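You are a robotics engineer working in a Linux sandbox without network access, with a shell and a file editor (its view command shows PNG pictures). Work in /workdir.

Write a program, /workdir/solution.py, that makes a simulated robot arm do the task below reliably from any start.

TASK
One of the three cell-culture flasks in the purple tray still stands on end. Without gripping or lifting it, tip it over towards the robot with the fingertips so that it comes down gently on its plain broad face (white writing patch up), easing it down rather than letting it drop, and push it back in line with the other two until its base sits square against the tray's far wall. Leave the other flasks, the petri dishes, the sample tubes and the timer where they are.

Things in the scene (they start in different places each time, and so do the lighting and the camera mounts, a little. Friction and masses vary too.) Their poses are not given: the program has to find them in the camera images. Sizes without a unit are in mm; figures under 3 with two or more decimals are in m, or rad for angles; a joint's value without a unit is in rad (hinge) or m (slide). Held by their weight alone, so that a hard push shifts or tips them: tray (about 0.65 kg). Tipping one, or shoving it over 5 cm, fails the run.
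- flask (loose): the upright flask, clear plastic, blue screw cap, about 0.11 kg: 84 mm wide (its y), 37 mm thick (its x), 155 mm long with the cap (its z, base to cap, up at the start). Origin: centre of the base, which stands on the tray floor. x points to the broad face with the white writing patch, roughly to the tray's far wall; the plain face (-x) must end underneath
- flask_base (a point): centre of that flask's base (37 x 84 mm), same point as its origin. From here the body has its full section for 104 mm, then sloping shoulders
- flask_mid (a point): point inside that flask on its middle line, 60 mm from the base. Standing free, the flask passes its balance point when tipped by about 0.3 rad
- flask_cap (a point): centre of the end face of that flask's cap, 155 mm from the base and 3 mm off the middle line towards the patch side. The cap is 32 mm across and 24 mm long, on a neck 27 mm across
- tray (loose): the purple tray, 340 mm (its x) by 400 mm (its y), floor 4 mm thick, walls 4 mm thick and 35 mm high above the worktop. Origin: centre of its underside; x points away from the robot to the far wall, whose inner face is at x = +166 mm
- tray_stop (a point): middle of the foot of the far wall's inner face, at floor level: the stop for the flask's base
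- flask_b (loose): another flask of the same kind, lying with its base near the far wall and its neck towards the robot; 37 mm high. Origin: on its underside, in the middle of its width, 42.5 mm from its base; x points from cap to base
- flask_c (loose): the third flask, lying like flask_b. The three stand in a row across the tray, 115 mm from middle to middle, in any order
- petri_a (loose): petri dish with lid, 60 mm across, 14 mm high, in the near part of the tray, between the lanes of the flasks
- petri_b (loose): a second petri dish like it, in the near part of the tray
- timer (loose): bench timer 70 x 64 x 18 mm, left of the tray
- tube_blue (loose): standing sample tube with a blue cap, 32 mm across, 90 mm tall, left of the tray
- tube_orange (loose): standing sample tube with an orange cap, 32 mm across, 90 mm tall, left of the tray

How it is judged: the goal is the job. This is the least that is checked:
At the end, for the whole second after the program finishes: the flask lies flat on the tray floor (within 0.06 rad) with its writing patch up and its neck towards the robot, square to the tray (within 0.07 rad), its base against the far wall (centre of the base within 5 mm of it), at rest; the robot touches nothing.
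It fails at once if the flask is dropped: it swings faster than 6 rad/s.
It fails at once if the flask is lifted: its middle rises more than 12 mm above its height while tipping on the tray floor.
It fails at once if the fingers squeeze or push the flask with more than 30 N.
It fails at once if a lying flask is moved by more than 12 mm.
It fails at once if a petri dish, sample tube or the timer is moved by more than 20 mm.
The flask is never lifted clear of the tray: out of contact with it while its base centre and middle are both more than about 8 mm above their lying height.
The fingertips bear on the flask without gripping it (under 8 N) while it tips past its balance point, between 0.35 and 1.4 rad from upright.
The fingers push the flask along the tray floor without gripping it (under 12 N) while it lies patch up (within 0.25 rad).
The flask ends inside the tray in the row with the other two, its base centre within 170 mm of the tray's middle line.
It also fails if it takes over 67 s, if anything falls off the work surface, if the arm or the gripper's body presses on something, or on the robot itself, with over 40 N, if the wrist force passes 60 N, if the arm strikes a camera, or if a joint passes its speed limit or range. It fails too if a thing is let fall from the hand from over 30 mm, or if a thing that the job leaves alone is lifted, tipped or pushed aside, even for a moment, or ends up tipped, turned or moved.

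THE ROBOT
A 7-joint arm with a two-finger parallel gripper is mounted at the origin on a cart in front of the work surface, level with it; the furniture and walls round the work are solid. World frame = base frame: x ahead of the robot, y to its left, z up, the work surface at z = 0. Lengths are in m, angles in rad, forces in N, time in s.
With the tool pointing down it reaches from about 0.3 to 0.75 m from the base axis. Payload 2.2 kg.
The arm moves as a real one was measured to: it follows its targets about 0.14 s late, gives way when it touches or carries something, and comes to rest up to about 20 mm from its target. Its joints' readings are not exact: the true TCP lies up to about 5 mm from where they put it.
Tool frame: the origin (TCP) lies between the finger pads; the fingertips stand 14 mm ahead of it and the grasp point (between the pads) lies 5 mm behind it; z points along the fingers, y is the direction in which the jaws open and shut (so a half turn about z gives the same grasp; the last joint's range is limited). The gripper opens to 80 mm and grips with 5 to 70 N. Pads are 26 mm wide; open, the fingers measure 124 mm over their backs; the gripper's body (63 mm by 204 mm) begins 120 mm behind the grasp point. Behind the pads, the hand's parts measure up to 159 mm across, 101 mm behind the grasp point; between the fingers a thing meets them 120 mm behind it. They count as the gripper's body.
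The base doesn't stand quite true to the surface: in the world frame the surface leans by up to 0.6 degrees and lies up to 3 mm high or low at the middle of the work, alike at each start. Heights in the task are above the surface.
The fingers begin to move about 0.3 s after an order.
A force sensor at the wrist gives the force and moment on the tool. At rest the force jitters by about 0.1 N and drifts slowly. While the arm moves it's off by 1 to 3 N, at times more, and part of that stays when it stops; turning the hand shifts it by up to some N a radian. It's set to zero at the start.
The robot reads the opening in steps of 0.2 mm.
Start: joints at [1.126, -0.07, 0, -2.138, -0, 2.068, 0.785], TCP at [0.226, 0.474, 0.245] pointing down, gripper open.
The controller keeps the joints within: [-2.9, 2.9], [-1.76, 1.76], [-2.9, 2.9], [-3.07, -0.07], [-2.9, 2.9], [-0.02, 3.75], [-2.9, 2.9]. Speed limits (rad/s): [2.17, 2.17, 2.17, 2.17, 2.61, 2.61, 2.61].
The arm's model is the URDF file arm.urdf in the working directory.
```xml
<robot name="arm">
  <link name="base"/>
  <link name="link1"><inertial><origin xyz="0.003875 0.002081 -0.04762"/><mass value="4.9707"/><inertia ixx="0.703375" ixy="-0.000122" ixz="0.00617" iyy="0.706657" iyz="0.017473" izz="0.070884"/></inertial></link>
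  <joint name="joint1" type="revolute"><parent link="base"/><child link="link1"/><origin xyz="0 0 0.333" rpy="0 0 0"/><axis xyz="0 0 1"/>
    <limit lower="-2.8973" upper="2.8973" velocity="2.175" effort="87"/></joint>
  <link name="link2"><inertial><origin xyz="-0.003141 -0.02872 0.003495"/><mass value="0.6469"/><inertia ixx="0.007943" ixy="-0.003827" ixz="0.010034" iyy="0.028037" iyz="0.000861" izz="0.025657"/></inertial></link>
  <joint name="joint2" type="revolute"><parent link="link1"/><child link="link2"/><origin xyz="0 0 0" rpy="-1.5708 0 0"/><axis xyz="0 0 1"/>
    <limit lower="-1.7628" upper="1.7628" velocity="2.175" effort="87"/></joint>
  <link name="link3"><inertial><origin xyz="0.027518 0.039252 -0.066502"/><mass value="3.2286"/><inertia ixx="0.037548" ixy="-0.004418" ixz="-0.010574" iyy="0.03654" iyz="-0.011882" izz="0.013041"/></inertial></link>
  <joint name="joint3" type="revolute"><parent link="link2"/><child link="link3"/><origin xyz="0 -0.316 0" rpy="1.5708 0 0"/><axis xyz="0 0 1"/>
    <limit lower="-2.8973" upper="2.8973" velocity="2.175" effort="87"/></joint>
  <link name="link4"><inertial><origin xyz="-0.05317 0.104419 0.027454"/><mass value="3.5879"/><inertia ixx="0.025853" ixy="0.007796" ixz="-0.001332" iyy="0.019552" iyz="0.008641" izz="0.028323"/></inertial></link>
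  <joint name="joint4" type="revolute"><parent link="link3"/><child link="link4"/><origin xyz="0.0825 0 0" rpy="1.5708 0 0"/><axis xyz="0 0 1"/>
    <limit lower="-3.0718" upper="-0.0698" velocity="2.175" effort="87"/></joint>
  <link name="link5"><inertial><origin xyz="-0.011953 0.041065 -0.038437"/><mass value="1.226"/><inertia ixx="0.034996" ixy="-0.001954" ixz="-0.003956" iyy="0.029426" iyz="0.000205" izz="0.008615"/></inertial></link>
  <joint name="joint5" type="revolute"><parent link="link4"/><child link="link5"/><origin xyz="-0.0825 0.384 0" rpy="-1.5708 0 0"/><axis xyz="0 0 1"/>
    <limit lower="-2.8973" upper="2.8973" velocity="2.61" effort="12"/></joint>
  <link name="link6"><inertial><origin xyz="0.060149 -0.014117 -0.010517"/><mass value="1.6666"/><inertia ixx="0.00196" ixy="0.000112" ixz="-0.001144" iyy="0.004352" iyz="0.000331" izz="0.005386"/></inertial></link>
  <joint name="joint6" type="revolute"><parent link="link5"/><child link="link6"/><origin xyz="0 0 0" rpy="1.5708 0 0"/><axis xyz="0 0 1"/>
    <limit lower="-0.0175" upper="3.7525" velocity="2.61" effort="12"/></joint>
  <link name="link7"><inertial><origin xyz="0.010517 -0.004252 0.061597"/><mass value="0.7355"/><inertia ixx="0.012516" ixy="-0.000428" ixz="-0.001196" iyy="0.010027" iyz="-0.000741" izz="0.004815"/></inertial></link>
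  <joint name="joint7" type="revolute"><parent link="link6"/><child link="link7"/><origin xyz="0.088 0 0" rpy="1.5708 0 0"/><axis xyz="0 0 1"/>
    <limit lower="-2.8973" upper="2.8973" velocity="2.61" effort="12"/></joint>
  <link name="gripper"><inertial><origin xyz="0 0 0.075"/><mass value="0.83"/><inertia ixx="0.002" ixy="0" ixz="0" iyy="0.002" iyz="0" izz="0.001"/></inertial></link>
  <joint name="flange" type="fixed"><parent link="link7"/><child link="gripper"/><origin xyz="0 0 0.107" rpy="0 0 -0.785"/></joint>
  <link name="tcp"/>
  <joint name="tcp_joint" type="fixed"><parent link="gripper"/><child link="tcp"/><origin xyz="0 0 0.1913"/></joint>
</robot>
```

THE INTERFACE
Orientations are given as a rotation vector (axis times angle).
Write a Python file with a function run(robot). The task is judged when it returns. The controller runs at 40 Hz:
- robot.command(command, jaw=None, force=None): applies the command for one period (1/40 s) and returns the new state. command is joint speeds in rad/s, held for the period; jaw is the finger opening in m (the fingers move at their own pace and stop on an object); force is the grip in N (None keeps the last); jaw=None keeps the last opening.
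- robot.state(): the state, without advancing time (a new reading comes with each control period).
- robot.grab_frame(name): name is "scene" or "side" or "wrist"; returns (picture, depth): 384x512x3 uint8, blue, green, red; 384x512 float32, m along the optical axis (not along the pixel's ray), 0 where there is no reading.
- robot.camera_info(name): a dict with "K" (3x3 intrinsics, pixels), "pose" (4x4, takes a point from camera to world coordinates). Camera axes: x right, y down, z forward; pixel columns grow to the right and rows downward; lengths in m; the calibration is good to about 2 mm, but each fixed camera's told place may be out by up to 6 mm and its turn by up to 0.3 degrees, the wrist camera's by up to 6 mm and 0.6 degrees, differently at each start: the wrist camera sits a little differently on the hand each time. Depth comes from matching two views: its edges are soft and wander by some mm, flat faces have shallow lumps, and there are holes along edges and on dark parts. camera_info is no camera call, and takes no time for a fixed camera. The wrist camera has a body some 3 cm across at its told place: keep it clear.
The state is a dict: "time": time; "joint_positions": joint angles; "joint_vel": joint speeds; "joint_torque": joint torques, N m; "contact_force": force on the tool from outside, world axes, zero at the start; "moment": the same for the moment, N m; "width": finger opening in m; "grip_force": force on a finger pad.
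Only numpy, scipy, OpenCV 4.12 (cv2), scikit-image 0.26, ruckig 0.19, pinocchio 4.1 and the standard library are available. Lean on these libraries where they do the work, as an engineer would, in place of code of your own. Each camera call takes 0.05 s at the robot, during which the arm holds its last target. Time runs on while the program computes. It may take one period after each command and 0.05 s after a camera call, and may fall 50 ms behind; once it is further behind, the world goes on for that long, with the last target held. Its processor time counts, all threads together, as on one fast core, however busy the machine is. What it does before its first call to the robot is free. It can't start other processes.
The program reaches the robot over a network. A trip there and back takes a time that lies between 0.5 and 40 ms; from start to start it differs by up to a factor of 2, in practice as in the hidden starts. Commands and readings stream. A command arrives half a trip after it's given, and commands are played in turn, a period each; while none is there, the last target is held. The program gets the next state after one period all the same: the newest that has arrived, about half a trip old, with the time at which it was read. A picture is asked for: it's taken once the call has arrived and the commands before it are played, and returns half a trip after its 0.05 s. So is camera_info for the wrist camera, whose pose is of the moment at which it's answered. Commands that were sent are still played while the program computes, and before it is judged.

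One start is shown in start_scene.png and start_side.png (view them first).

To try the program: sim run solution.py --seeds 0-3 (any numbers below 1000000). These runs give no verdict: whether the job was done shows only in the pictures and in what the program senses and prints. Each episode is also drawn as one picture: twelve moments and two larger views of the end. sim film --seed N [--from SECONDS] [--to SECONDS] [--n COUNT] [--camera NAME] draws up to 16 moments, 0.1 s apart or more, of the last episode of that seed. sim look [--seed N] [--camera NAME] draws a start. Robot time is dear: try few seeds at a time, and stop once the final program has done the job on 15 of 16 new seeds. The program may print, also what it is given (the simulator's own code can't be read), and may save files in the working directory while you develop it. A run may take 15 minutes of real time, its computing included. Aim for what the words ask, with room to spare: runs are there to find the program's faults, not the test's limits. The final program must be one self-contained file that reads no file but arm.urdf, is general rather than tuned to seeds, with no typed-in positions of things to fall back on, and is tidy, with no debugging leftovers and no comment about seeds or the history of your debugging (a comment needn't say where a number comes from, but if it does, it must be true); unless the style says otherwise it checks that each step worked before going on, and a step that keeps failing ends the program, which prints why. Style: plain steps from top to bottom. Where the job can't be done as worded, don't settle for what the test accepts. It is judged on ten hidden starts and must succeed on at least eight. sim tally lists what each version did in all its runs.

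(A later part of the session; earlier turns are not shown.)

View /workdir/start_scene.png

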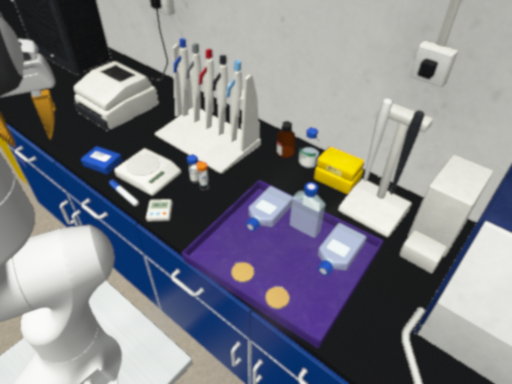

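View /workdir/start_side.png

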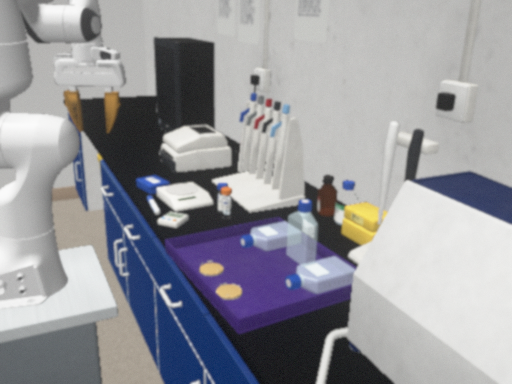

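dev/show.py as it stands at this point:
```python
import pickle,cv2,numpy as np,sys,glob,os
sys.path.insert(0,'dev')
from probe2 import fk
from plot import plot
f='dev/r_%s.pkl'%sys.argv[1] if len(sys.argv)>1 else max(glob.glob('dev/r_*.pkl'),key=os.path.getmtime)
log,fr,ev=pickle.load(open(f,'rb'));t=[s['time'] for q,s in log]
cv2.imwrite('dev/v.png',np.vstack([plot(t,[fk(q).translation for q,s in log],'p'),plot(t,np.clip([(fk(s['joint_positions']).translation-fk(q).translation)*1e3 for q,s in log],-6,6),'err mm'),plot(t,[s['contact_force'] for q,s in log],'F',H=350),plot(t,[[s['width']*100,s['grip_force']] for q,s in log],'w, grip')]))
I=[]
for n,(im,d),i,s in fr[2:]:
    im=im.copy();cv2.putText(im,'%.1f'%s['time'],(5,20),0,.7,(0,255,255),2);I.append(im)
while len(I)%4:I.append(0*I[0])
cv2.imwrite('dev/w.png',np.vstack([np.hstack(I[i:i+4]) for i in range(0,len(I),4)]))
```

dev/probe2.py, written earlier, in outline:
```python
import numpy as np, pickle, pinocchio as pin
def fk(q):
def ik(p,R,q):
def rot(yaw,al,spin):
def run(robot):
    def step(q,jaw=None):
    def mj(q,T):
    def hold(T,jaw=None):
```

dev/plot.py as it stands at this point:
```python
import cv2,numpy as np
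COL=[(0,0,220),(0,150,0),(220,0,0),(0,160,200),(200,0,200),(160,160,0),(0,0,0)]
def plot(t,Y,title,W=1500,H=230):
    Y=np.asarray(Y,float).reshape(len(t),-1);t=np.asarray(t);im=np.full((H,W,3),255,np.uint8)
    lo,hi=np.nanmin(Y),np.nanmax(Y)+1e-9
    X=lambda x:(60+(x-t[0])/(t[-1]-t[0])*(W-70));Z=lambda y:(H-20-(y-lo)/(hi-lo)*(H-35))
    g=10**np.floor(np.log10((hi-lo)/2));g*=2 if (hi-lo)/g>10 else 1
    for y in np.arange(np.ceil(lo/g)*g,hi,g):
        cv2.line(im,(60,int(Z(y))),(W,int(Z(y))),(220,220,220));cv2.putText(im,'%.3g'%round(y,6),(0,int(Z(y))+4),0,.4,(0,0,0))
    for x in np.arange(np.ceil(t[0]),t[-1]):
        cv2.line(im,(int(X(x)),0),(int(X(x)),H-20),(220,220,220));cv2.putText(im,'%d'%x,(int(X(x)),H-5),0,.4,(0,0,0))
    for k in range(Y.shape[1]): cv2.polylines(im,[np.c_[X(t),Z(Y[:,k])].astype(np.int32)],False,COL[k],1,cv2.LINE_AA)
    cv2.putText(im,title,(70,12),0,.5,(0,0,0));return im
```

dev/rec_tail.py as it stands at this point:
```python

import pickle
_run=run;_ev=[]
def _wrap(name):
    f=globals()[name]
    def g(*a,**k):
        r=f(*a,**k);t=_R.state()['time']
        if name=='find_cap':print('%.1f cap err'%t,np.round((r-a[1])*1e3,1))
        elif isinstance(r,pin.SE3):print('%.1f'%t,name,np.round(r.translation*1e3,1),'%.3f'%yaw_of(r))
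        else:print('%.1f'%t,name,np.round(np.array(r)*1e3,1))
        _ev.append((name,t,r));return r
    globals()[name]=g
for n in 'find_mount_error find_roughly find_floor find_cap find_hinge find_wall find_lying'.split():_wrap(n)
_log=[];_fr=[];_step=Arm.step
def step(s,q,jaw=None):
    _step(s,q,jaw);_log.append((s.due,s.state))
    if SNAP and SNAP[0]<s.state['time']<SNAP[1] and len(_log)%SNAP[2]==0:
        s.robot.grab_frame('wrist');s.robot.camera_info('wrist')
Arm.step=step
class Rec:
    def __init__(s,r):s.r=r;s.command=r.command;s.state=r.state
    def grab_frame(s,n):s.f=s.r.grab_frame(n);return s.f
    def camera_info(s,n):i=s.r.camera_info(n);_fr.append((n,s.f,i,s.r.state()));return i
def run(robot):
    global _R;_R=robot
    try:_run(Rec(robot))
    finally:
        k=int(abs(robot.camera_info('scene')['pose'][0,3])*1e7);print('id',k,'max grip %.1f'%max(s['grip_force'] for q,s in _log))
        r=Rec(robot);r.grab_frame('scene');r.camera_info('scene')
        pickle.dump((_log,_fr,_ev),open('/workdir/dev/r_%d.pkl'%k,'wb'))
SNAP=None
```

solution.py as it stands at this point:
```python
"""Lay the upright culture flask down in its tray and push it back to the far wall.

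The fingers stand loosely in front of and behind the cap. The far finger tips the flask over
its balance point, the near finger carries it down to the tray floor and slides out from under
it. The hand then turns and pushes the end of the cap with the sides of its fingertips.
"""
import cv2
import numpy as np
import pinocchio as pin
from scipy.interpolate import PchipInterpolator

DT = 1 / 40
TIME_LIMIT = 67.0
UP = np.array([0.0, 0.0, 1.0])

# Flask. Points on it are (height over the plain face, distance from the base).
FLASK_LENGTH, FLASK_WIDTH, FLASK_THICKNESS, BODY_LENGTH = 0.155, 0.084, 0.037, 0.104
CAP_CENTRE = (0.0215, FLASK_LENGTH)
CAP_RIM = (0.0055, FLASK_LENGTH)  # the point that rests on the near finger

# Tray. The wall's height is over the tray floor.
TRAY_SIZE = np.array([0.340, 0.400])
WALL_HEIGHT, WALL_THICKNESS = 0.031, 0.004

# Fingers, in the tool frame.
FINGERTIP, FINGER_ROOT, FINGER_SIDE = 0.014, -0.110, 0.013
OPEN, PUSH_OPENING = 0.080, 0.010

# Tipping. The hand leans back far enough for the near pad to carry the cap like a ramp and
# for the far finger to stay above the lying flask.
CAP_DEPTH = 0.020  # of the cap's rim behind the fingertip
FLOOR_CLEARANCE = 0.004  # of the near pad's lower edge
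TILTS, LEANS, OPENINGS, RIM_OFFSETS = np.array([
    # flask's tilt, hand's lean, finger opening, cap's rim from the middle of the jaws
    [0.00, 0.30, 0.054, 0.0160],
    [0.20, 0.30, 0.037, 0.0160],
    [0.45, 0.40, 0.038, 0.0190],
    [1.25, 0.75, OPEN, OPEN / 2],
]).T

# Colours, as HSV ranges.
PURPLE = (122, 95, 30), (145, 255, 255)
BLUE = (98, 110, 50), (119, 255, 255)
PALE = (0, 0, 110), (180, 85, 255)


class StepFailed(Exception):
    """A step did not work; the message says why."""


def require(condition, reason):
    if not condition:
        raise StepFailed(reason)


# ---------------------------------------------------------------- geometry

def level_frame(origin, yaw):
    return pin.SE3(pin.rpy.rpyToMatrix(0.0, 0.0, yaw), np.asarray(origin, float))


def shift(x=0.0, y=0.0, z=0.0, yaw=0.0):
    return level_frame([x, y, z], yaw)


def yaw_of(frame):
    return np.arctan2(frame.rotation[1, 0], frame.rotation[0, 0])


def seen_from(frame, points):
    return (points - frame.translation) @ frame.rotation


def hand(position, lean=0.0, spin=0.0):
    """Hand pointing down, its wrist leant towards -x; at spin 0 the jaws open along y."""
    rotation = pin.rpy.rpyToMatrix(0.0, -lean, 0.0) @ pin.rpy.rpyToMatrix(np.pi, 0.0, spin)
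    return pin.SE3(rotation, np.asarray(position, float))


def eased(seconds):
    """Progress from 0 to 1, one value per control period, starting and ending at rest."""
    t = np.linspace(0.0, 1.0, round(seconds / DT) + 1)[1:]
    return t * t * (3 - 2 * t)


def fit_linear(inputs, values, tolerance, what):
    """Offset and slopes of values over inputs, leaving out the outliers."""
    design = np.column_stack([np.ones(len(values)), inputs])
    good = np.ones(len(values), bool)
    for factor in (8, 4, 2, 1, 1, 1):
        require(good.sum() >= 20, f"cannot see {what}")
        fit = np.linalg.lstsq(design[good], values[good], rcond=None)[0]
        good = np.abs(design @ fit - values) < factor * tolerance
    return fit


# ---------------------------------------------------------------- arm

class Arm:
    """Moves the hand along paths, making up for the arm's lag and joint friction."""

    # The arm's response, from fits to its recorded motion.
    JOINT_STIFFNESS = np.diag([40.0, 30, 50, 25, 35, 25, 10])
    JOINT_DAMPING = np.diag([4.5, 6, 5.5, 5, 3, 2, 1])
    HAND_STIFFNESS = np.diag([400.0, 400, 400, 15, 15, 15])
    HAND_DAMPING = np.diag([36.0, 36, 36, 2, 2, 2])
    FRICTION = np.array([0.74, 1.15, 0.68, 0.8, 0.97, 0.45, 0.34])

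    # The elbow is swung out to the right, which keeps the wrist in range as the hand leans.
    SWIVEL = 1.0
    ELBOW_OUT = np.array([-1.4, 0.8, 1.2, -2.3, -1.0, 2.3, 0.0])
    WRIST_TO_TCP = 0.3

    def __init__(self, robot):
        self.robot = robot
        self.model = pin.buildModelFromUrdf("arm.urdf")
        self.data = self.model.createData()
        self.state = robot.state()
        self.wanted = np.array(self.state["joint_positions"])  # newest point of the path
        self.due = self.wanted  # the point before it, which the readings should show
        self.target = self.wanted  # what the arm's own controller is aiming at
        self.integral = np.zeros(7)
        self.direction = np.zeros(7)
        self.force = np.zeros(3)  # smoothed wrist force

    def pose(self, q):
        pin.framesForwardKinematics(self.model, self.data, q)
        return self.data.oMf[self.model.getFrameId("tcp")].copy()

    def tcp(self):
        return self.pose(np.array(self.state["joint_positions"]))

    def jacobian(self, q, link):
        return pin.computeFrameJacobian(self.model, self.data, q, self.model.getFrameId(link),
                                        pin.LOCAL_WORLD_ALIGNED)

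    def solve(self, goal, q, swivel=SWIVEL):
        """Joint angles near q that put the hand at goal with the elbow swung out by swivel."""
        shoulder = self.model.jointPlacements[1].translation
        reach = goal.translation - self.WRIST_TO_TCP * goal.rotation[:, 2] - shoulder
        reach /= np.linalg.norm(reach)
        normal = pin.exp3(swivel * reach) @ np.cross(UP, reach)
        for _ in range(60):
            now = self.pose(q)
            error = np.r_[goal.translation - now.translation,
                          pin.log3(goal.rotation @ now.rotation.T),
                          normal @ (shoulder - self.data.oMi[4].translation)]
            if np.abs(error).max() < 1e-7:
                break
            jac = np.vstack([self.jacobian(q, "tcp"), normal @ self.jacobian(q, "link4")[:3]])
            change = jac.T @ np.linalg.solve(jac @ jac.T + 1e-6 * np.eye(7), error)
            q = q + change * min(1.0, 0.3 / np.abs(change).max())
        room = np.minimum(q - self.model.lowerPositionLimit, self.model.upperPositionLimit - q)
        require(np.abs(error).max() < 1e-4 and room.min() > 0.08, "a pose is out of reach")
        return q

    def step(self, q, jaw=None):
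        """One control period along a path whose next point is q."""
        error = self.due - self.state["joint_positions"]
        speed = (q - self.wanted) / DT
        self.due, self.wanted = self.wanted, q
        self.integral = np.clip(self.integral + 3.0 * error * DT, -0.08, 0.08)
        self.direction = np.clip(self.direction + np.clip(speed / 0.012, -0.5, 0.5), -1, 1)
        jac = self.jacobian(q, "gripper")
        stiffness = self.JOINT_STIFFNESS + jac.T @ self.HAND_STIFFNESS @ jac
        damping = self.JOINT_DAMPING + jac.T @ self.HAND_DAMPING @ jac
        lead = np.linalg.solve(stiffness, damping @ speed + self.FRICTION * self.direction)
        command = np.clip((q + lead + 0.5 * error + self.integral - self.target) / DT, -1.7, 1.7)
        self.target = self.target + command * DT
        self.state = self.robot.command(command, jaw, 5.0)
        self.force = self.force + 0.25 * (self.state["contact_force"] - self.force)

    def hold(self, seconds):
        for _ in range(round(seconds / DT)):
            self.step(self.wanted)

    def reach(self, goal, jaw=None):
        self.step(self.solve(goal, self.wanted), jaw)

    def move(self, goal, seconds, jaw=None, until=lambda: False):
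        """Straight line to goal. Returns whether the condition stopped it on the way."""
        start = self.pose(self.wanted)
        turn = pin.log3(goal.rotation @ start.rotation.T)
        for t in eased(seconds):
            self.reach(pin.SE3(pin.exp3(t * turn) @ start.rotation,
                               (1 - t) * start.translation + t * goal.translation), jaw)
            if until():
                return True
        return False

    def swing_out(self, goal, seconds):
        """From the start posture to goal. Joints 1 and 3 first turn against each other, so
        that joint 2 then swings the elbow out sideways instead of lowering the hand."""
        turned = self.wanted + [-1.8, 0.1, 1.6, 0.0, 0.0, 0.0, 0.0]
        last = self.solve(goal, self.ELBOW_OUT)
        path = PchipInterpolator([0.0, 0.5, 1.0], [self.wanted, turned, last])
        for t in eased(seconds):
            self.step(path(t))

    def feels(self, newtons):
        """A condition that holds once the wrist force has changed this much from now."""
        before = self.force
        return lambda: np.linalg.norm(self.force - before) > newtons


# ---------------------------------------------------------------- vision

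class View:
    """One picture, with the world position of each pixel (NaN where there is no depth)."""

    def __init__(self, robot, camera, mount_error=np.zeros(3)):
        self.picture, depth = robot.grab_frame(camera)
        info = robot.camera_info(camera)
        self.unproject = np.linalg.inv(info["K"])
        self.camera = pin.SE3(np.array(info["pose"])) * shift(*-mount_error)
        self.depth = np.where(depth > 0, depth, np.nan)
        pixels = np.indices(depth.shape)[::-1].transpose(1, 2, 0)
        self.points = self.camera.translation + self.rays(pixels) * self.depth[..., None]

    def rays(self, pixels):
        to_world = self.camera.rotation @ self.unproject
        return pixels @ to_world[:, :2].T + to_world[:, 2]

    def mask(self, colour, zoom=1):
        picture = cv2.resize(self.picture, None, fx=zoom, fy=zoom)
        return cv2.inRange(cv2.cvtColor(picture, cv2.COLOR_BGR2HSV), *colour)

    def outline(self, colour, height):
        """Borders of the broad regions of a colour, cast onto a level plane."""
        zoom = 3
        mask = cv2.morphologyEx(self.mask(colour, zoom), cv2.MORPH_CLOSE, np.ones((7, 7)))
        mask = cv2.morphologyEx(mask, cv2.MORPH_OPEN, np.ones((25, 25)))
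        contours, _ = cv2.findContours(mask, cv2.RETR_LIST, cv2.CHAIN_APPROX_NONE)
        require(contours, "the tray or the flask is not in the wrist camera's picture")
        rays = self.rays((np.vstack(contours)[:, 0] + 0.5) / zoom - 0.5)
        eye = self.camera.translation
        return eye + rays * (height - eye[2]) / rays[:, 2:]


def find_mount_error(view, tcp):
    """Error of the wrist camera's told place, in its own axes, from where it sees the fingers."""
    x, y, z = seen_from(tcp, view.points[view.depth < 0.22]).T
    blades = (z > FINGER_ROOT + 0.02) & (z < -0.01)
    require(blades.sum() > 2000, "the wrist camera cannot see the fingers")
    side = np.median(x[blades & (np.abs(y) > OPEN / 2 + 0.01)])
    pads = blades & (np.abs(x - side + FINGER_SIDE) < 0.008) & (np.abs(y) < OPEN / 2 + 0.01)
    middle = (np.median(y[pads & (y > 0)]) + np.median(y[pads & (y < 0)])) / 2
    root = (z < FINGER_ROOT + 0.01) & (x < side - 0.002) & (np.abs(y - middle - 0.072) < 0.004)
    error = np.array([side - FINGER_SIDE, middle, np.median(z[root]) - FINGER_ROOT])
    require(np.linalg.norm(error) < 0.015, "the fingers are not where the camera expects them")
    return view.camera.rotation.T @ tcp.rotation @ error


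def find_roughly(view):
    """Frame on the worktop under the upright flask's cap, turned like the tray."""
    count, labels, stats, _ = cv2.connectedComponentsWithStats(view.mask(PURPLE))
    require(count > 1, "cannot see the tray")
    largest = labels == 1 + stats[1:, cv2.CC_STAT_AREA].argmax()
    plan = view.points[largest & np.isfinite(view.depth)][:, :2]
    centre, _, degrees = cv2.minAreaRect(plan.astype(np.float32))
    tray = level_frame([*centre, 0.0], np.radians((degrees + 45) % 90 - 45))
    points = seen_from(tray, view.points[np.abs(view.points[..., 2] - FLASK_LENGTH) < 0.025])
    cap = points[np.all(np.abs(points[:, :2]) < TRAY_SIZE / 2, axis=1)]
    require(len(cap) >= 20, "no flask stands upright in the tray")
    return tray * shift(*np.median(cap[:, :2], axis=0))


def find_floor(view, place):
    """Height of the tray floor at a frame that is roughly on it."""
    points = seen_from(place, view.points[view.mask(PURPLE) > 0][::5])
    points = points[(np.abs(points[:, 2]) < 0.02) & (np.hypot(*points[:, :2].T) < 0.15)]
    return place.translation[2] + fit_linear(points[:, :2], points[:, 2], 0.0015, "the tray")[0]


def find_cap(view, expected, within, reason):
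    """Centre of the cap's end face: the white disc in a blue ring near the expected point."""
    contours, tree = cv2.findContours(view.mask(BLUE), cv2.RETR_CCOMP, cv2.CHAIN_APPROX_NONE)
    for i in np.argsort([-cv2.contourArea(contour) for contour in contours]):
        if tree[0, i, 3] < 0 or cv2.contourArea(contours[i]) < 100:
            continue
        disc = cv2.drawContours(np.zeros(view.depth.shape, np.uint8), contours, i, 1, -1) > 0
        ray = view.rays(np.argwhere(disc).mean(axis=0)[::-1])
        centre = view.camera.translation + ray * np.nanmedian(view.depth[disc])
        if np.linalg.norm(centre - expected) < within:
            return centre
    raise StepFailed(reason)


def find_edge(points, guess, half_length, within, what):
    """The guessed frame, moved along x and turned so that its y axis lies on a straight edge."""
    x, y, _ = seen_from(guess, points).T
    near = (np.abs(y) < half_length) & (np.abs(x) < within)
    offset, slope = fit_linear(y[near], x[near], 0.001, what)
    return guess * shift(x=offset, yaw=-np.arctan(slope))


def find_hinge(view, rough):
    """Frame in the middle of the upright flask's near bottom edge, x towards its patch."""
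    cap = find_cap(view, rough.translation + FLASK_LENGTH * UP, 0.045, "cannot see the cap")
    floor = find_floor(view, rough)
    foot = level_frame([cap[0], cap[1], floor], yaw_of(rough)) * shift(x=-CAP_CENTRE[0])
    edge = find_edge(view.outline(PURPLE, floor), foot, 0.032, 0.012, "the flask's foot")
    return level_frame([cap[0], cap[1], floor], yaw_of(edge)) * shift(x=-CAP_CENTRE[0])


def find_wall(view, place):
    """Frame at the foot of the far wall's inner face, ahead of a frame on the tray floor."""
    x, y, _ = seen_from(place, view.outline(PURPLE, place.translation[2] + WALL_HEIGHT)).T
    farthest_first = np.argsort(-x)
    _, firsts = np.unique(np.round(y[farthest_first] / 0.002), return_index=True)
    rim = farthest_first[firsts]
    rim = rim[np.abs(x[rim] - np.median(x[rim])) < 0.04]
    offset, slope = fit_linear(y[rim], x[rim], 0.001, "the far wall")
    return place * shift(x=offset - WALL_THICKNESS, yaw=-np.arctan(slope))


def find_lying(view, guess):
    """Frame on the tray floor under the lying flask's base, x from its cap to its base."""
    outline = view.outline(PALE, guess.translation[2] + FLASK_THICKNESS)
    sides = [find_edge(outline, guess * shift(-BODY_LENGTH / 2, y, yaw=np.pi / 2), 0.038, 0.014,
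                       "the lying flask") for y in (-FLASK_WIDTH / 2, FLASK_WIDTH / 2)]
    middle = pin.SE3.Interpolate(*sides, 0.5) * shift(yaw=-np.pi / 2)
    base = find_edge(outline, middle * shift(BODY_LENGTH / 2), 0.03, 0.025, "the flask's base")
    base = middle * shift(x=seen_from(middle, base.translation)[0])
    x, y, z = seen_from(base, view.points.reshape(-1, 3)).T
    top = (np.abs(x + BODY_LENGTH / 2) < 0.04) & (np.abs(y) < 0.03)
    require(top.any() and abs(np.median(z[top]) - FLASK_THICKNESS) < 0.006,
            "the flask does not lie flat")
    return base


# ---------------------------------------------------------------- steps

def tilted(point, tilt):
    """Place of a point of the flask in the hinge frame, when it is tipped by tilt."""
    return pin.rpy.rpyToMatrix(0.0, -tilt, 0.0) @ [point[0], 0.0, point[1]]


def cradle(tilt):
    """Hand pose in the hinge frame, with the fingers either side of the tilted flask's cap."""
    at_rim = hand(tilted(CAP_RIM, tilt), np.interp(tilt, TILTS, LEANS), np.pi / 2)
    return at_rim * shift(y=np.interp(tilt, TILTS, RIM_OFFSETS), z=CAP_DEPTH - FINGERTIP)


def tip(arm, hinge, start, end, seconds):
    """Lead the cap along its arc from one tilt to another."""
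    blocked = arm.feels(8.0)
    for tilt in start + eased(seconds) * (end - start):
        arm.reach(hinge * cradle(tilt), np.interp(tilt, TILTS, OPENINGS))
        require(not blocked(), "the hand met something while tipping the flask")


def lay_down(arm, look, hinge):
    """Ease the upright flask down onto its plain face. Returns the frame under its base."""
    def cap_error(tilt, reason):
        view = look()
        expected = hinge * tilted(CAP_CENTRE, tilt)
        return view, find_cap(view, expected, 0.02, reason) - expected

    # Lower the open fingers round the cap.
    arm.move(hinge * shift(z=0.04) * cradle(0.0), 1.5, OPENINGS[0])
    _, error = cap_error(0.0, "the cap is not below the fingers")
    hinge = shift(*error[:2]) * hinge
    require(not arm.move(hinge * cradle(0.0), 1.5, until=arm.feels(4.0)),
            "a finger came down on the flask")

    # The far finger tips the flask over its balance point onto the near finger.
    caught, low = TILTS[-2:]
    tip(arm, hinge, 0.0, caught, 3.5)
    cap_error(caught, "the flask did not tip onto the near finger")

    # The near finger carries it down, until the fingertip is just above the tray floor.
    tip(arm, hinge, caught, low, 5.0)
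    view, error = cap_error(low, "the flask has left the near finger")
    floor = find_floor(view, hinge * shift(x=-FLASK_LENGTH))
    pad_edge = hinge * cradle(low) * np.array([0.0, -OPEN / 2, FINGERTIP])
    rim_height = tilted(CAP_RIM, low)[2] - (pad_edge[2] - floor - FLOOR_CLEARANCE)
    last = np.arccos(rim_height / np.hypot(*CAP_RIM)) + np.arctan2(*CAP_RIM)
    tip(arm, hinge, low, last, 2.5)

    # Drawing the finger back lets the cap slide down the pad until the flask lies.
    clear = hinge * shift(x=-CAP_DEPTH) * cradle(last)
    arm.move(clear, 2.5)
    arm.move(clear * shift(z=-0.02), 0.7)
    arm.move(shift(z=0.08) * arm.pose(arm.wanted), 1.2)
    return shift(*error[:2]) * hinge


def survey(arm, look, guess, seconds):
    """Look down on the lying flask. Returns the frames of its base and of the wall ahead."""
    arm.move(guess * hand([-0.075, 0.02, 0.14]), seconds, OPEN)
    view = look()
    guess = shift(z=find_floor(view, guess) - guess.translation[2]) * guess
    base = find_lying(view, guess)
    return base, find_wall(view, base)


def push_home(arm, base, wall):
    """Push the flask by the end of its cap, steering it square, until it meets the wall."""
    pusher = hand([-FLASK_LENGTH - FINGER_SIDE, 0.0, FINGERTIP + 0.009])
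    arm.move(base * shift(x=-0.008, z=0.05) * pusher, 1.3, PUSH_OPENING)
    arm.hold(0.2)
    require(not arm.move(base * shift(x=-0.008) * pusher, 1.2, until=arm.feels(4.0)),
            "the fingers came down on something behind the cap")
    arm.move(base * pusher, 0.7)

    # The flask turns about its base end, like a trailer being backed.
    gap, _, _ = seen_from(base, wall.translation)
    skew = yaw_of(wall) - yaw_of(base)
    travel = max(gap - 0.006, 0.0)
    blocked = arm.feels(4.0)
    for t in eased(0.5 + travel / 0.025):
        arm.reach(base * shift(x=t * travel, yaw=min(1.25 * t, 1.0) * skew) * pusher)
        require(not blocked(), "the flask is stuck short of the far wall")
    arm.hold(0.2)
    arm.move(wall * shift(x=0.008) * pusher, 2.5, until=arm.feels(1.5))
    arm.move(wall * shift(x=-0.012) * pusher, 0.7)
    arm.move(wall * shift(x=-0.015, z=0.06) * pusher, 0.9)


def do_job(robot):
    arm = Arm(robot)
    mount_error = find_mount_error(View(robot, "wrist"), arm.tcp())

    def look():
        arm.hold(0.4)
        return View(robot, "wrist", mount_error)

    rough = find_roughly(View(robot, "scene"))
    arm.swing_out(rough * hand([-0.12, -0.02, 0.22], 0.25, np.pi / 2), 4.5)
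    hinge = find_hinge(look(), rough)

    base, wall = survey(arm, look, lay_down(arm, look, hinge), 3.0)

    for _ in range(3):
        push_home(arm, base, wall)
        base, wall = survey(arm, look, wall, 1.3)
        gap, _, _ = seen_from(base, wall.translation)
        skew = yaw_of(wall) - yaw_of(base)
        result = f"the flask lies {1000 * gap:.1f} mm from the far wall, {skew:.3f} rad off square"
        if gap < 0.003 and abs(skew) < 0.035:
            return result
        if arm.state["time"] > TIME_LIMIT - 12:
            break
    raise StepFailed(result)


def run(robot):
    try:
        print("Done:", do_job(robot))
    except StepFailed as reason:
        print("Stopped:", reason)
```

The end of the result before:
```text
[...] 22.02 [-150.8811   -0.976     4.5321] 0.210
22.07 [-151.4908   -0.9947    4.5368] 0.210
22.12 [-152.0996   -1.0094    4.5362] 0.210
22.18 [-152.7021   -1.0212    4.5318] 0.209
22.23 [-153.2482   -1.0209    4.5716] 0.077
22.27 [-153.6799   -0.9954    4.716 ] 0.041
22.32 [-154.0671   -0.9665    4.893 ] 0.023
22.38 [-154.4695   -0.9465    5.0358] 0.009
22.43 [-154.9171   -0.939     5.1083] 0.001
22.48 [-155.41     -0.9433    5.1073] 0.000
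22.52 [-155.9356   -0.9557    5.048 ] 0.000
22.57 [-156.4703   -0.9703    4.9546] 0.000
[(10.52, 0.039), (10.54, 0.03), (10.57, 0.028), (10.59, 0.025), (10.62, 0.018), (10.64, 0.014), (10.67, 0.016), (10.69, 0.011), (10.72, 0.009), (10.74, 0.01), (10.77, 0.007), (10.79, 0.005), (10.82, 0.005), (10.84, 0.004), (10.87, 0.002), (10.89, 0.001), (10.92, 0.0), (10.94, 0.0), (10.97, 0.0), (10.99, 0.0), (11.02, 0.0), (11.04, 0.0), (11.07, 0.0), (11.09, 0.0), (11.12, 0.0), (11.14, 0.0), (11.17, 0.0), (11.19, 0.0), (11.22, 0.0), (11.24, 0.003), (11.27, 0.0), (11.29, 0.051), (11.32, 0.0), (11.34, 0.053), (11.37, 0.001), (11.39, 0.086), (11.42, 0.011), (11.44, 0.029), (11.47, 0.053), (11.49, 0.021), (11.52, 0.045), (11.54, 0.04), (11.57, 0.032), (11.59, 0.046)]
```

```bash
cd /workdir; python3 - <<'E'
exec(open('dev/off.py').read())
log,fr,ev=load(556720);view=View(Fake(fr[-2]),'wrist',ev[0][2]);guess=[e[2] for e in ev if e[0]=='find_hinge'][0]
outline = view.outline(PALE, guess.translation[2] + FLASK_THICKNESS)
sides = [find_edge(outline, guess * shift(-BODY_LENGTH / 2, y, yaw=np.pi / 2), 0.038, 0.014,"the lying flask") for y in (-FLASK_WIDTH / 2, FLASK_WIDTH / 2)]
print(sides,pin.SE3.Interpolate(*sides, 0.5))
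print(find_lying(view,guess))
E
```

```text
[SE3(array([[ 0.1272, -0.9919,  0.    ,  0.5753],[ 0.9919,  0.1272,  0.    , -0.0928],[ 0.    ,  0.    ,  1.    ,  0.0049],[ 0.    ,  0.    ,  0.    ,  1.    ]])), SE3(array([[ 0.1315, -0.9913,  0.    ,  0.5862],[ 0.9913,  0.1315,  0.    , -0.0106],[ 0.    ,  0.    ,  1.    ,  0.0049],[ 0.    ,  0.    ,  0.    ,  1.    ]]))]   R =
 0.129356 -0.991598         0
 0.991598  0.129356         0
        0         0         1
  p =   0.580697 -0.0516531 0.00486755

Traceback (most recent call last):
  File "<stdin>", line 6, in <module>
  File "/workdir/solution.py", line 327, in find_lying
    require(top.any() and abs(np.median(z[top]) - FLASK_THICKNESS) < 0.006,
    ~~~~~~~^^^^^^^^^^^^^^^^^^^^^^^^^^^^^^^^^^^^^^^^^^^^^^^^^^^^^^^^^^^^^^^^
  File "/workdir/solution.py", line 53, in require
    raise StepFailed(reason)
solution.StepFailed: the flask does not lie flat
```

```bash
cd /workdir; python3 - <<'E'
s=open('solution.py').read()
def rep(a,b):
    global s
    assert s.count(a)==1,a
    s=s.replace(a,b)
rep('''    top = (np.abs(x + BODY_LENGTH / 2) < 0.04) & (np.abs(y) < 0.03)
    require(top.any() and abs(np.median(z[top]) - FLASK_THICKNESS) < 0.006,
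            "the flask does not lie flat")
''','''    top = (np.abs(x + BODY_LENGTH / 2) < 0.04) & (np.abs(y) < 0.03) & (z < 0.07)
    height, slope = fit_linear(x[top], z[top], 0.002, "the flask's upper face")
    require(abs(height - FLASK_THICKNESS) < 0.006 and abs(slope) < 0.08,
            "the flask does not lie flat")
''')
rep('''def find_wall(''','''def find_sidestep(view, hinge):
    """How far to the left the near finger should come down to keep clear of the dishes."""
    x, y, z = seen_from(hinge, view.points[view.mask(AGAR) > 0]).T
    y = y[(z < 0.02) & (np.abs(x + FLASK_LENGTH) < 0.05)]
    room = FINGER_SIDE + 0.008
    left, right = y[y > 0].min(initial=room), y[y < 0].max(initial=-room)
    return np.clip(left + right, -0.006, 0.006)


def find_wall(''')
rep('''PALE =''','''AGAR = (12, 60, 110), (30, 255, 255)
PALE =''')
a=s.index('def lay_down');b=s.index('def survey')
s=s[:a]+'''def lay_down(arm, look, hinge, sidestep):
    """Ease the upright flask down onto its plain face. Returns the frame under its base."""
    def cap_error(view, tilt, reason):
        expected = hinge * tilted(CAP_CENTRE, tilt)
        return find_cap(view, expected, 0.02, reason) - expected

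    # Lower the open fingers round the cap.
    arm.move(hinge * shift(y=sidestep, z=0.04) * cradle(0.0), 2.0, OPENINGS[0])
    hinge = shift(*cap_error(look(), 0.0, "the cap is not below the fingers")[:2]) * hinge
    lane = hinge * shift(y=sidestep)
    require(not arm.move(lane * cradle(0.0), 1.8, until=arm.feels(4.0)),
            "a finger came down on the flask")

    # The far finger tips the flask over its balance point onto the near finger.
    caught, low = TILTS[-2:]
    tip(arm, lane, 0.0, caught, 3.5)
    cap_error(look(), caught, "the flask did not tip onto the near finger")

    # The near finger carries it down, until the fingertip is just above the tray floor.
    tip(arm, lane, caught, low, 5.0)
    view = look()
    drift = cap_error(view, low, "the flask has left the near finger")
    floor = find_floor(view, lane * shift(x=-FLASK_LENGTH))
    pad_edge = lane * cradle(low) * np.array([0.0, -OPEN / 2, FINGERTIP])
    rim_height = tilted(CAP_RIM, low)[2] - (pad_edge[2] - floor - FLOOR_CLEARANCE)
    last = np.arccos(rim_height / np.hypot(*CAP_RIM)) + np.arctan2(*CAP_RIM)
    tip(arm, lane, low, last, 2.5)

    # Drawing the finger back lets the cap slide down the pad until the flask lies.
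    clear = lane * shift(x=-CAP_DEPTH) * cradle(last)
    arm.move(clear, 2.5)
    arm.move(clear * shift(z=-0.02), 1.0)
    arm.move(shift(z=0.08) * clear * shift(z=-0.02), 1.2)
    return shift(*drift[:2]) * hinge


'''+s[b:]
rep('''    hinge = find_hinge(look(), rough)

    base, wall = survey(arm, look, lay_down(arm, look, hinge), 3.0)
''','''    view = look()
    hinge = find_hinge(view, rough)

    landed = lay_down(arm, look, hinge, find_sidestep(view, hinge))
    base, wall = survey(arm, look, landed, 3.0)
''')
rep('FINGERTIP + 0.009','FINGERTIP + 0.016');rep('0.080, 0.010','0.080, 0.012')
rep('[-0.075, 0.02, 0.14]','[-0.075, 0.012, 0.14]')
open('solution.py','w').write(s)
E
sed -i 's/find_wall find_lying/find_wall find_lying find_sidestep/' dev/rec_tail.py
cat solution.py dev/rec_tail.py > dev/rec.py; sim run dev/rec.py --seeds 1,3; python3 dev/show.py
```

View /workdir/dev/v.png

View /workdir/dev/w.png

```text
seed 1: ran (59.08 s, 1.44 s of it while the program computed)
  peaks (forces smoothed over 0.04 s; joint_speed as a share of its limit): {'wrist_N': 6.73, 'joint_speed': 0.5}
  printed:
    0.5 find_mount_error [-3.2  3.1 -0.5]
    0.5 find_roughly [623.2 -52.9   0. ] 0.159
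    5.6 cap err [4.3 8.9 4.9]
    5.6 find_floor 4.9
    5.7 find_hinge [606.3 -47.7   4.9] 0.170
    5.7 find_sidestep 0.0
    8.2 cap err [ 0.3 -0.7  0.9]
    14.0 cap err [-1.5  1.4  0.5]
    19.6 cap err [-2.7  1.8  0.3]
    19.6 find_floor 5.2
    30.3 find_floor 5.2
    30.3 find_lying [609.2 -48.6   5.2] 0.170
    30.3 find_wall [676.8 -37.    5.2] 0.176
    41.9 find_floor 5.3
    41.9 find_lying [677.2 -35.3   5.3] 0.230
    41.9 find_wall [676.6 -35.5   5.3] 0.173
    49.8 find_floor 5.3
    49.8 find_lying [675.5 -34.3   5.3] 0.225
    49.8 find_wall [676.6 -34.1   5.3] 0.173
    57.7 find_floor 5.4
    57.7 find_lying [674.9 -36.6   5.4] 0.096
    57.7 find_wall [677.9 -36.3   5.4] 0.172
    Stopped: the flask lies 3.0 mm from the far wall, 0.076 rad off square
    id 394880 max grip 3.2
seed 3: ran (42.94 s, 1.03 s of it while the program computed)
  peaks (forces smoothed over 0.04 s; joint_speed as a share of its limit): {'wrist_N': 4.12, 'joint_speed': 0.51}
  printed:
    0.6 find_mount_error [ 1.1  0.9 -2.5]
    0.7 find_roughly [ 612.6 -278.     0. ] 0.032
    5.7 cap err [9.7 3.9 4.5]
    5.7 find_floor 3.8
    5.7 find_hinge [ 600.8 -274.3    3.8] 0.009
    5.7 find_sidestep -1.8
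    8.2 cap err [ 0.1 -0.5  1.6]
    14.0 cap err [-1.8  1.3  1.3]
    19.5 cap err [-2.7  1.8  0.5]
    19.5 find_floor 5.4
    30.2 find_floor 4.8
    30.2 find_lying [ 602.4 -274.5    4.8] 0.017
    30.3 find_wall [ 670.9 -273.4    4.8] 0.041
    41.6 find_floor 4.9
    41.6 find_lying [ 670.9 -273.1    4.9] 0.043
    41.6 find_wall [ 671.2 -273.1    4.9] 0.042
    Done: the flask lies 0.4 mm from the far wall, -0.001 rad off square
    id 507210 max grip 1.8
seed 1 drawn, picture: /workdir/pics/film_29_1.png
seed 3 drawn, picture: /workdir/pics/film_29_3.png
2 run
```

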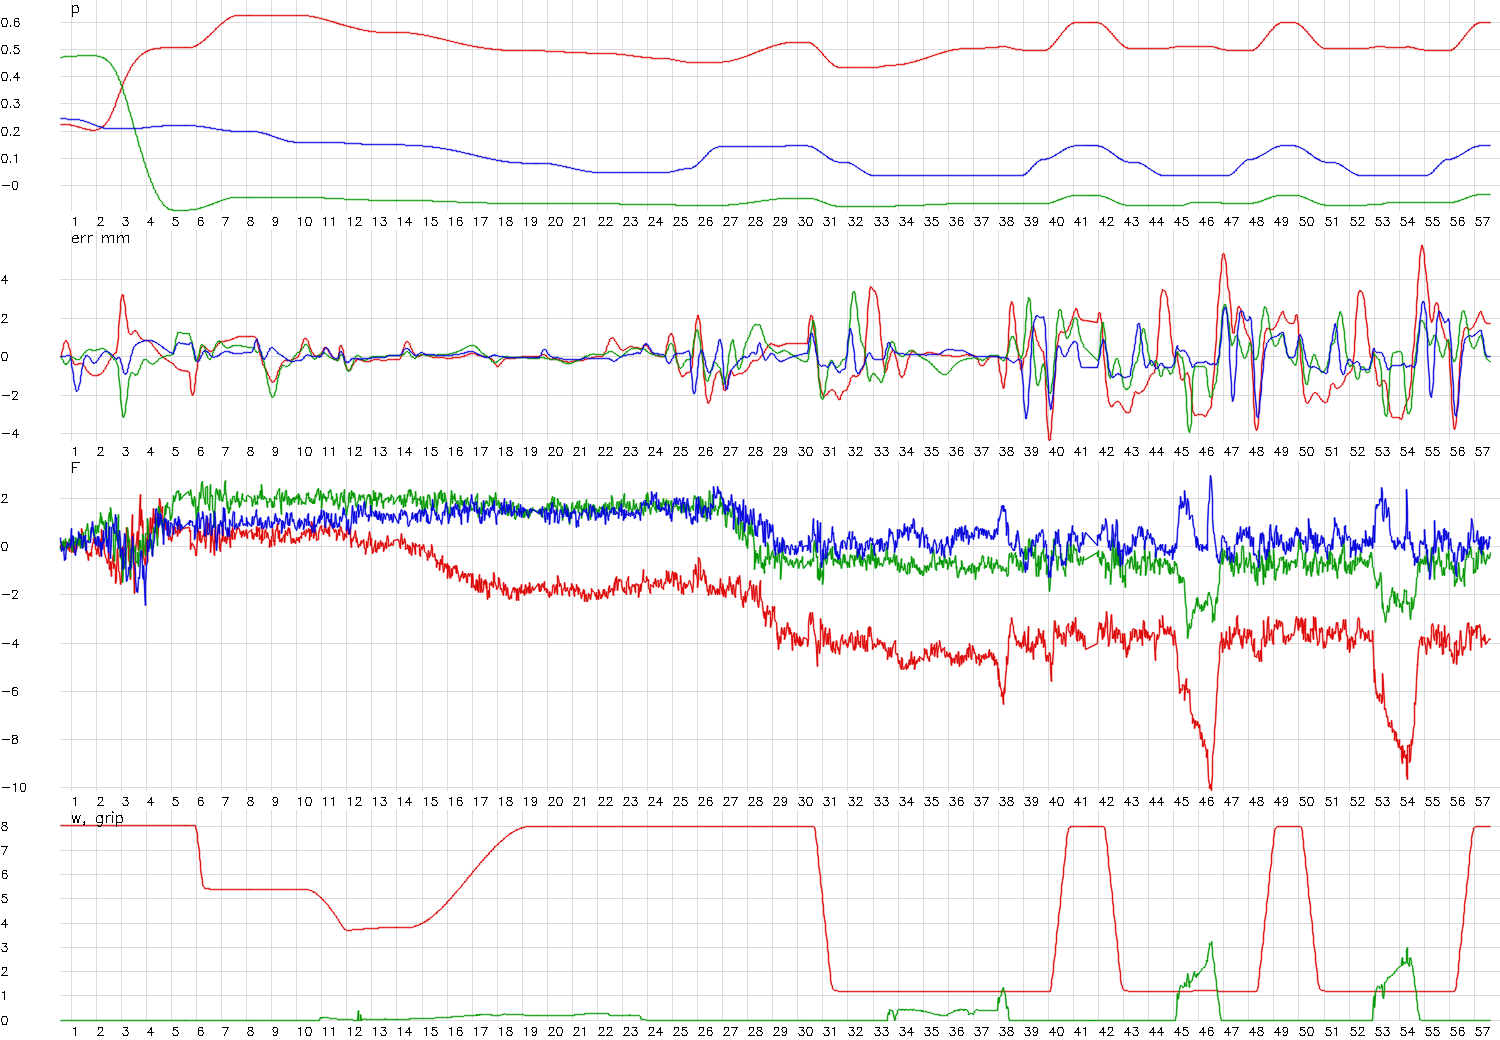

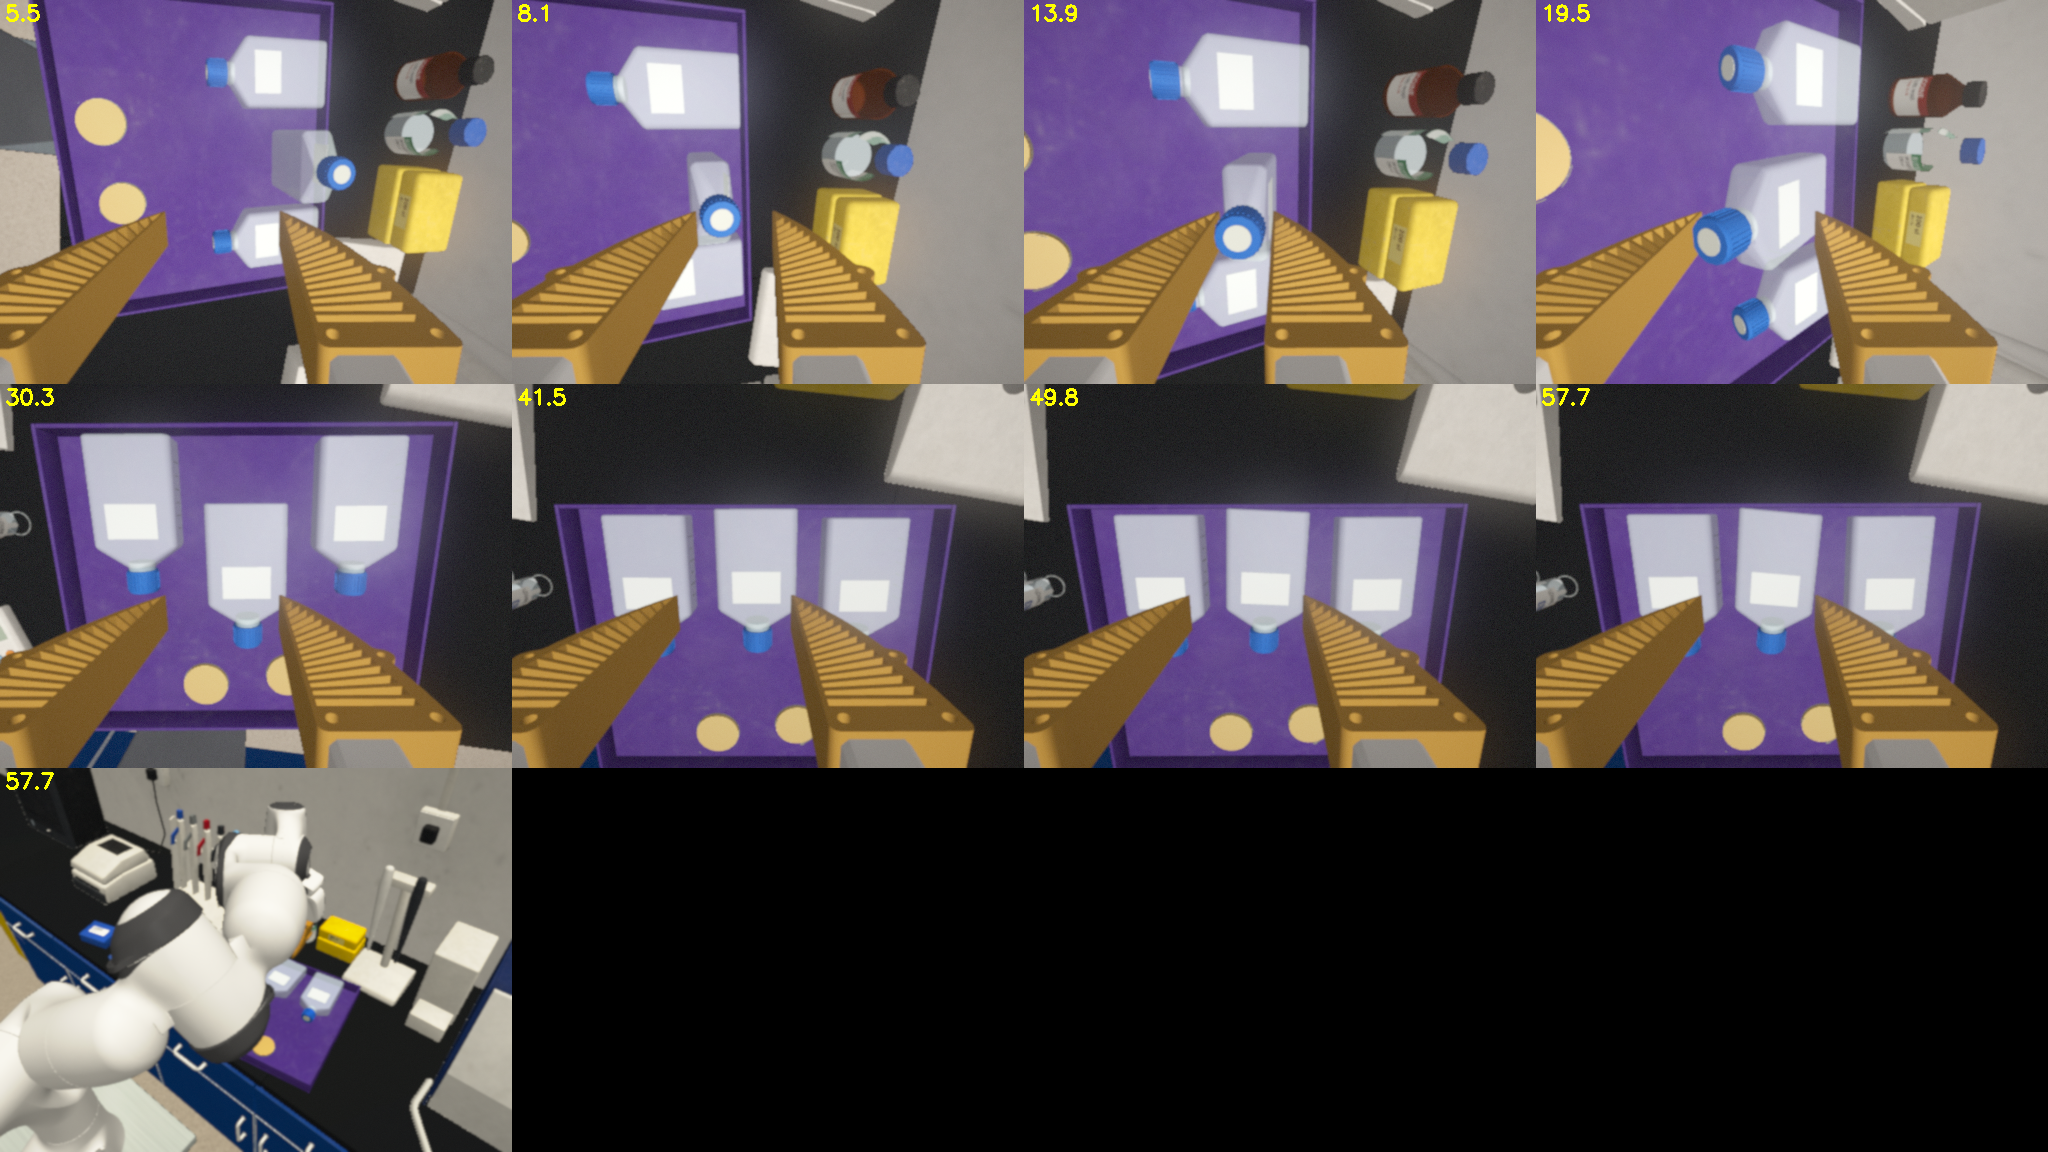

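```bash
cd /workdir; python3 - <<'E'
exec(open('dev/off.py').read())
from probe2 import M,D
from plot import plot
from scipy.signal import savgol_filter as sg
np.set_printoptions(precision=2)
for k in (556720,507210,394880):
    log,fr,ev=load(k);t=np.array([s['time'] for q,s in log]);Q=np.array([s['joint_positions'] for q,s in log]);TA=np.array([s['joint_torque'] for q,s in log]);R=np.array([q for q,s in log])
    V=sg(Q,7,3,1,.025,axis=0);A=sg(Q,9,3,2,.025,axis=0);r=TA-np.array([pin.rnea(M,D,q,v,a).copy() for q,v,a in zip(Q,V,A)])
    for lo,hi in((.003,.02),(.02,.1),(.1,1)):
        p=np.array([np.median(r[(V[:,j]>lo)&(V[:,j]<hi)&(t>5),j]) for j in range(7)]);n=np.array([np.median(r[(V[:,j]<-lo)&(V[:,j]>-hi)&(t>5),j]) for j in range(7)])
        print(k,lo,(p-n)/2,(p+n)/2)
m=(t>29)&(t<45)
cv2.imwrite('dev/v.png',np.vstack([plot(t[m],(Q-R)[m]*1e3,'qerr',H=350),plot(t[m],np.clip(np.gradient(R,axis=0)[m]*40,-.3,.3),'vref',H=350),plot(t[m],r[m],'res',H=350)]))
E
```

View /workdir/dev/v.png

```text
556720 0.003 [0.88 1.36 0.74 0.84 1.08 0.48 0.39] [-0.2  -0.01  0.74  0.1   0.04  0.1   0.  ]
556720 0.02 [0.89 1.24 0.81 0.79 1.1  0.48 0.39] [-0.19 -0.24  0.79  0.14  0.05  0.12  0.  ]
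556720 0.1 [0.87 1.53 0.46 0.79 1.08 0.46 0.38] [-0.14  0.16  0.63  0.16  0.01  0.13 -0.  ]
507210 0.003 [0.89 1.51 0.74 0.79 1.05 0.39 0.39] [-0.27 -0.2   0.82  0.18  0.01  0.33  0.  ]
507210 0.02 [0.92 1.42 0.74 0.82 1.09 0.47 0.39] [-0.28 -0.22  0.79  0.22  0.04  0.11  0.  ]
507210 0.1 [0.86 1.49 0.61 0.83 1.07 0.5  0.37] [-0.32 -0.37  0.64  0.25  0.04  0.13 -0.  ]
394880 0.003 [0.89 1.4  0.72 0.78 1.04 0.42 0.39] [-0.14 -0.08  0.83  0.07  0.01  0.2   0.  ]
394880 0.02 [0.92 1.43 0.78 0.89 1.08 0.48 0.39] [-0.15 -0.02  0.82  0.17  0.04  0.13  0.  ]
394880 0.1 [0.85  nan 0.67 0.81 1.07 0.5  0.38] [-0.17   nan  0.75  0.17  0.04  0.13 -0.  ]
numpy/_core/fromnumeric.py:3860: RuntimeWarning: Mean of empty slice.
  return _methods._mean(a, axis=axis, dtype=dtype,
numpy/_core/_methods.py:144: RuntimeWarning: invalid value encountered in scalar divide
  ret = ret.dtype.type(ret / rcount)
```

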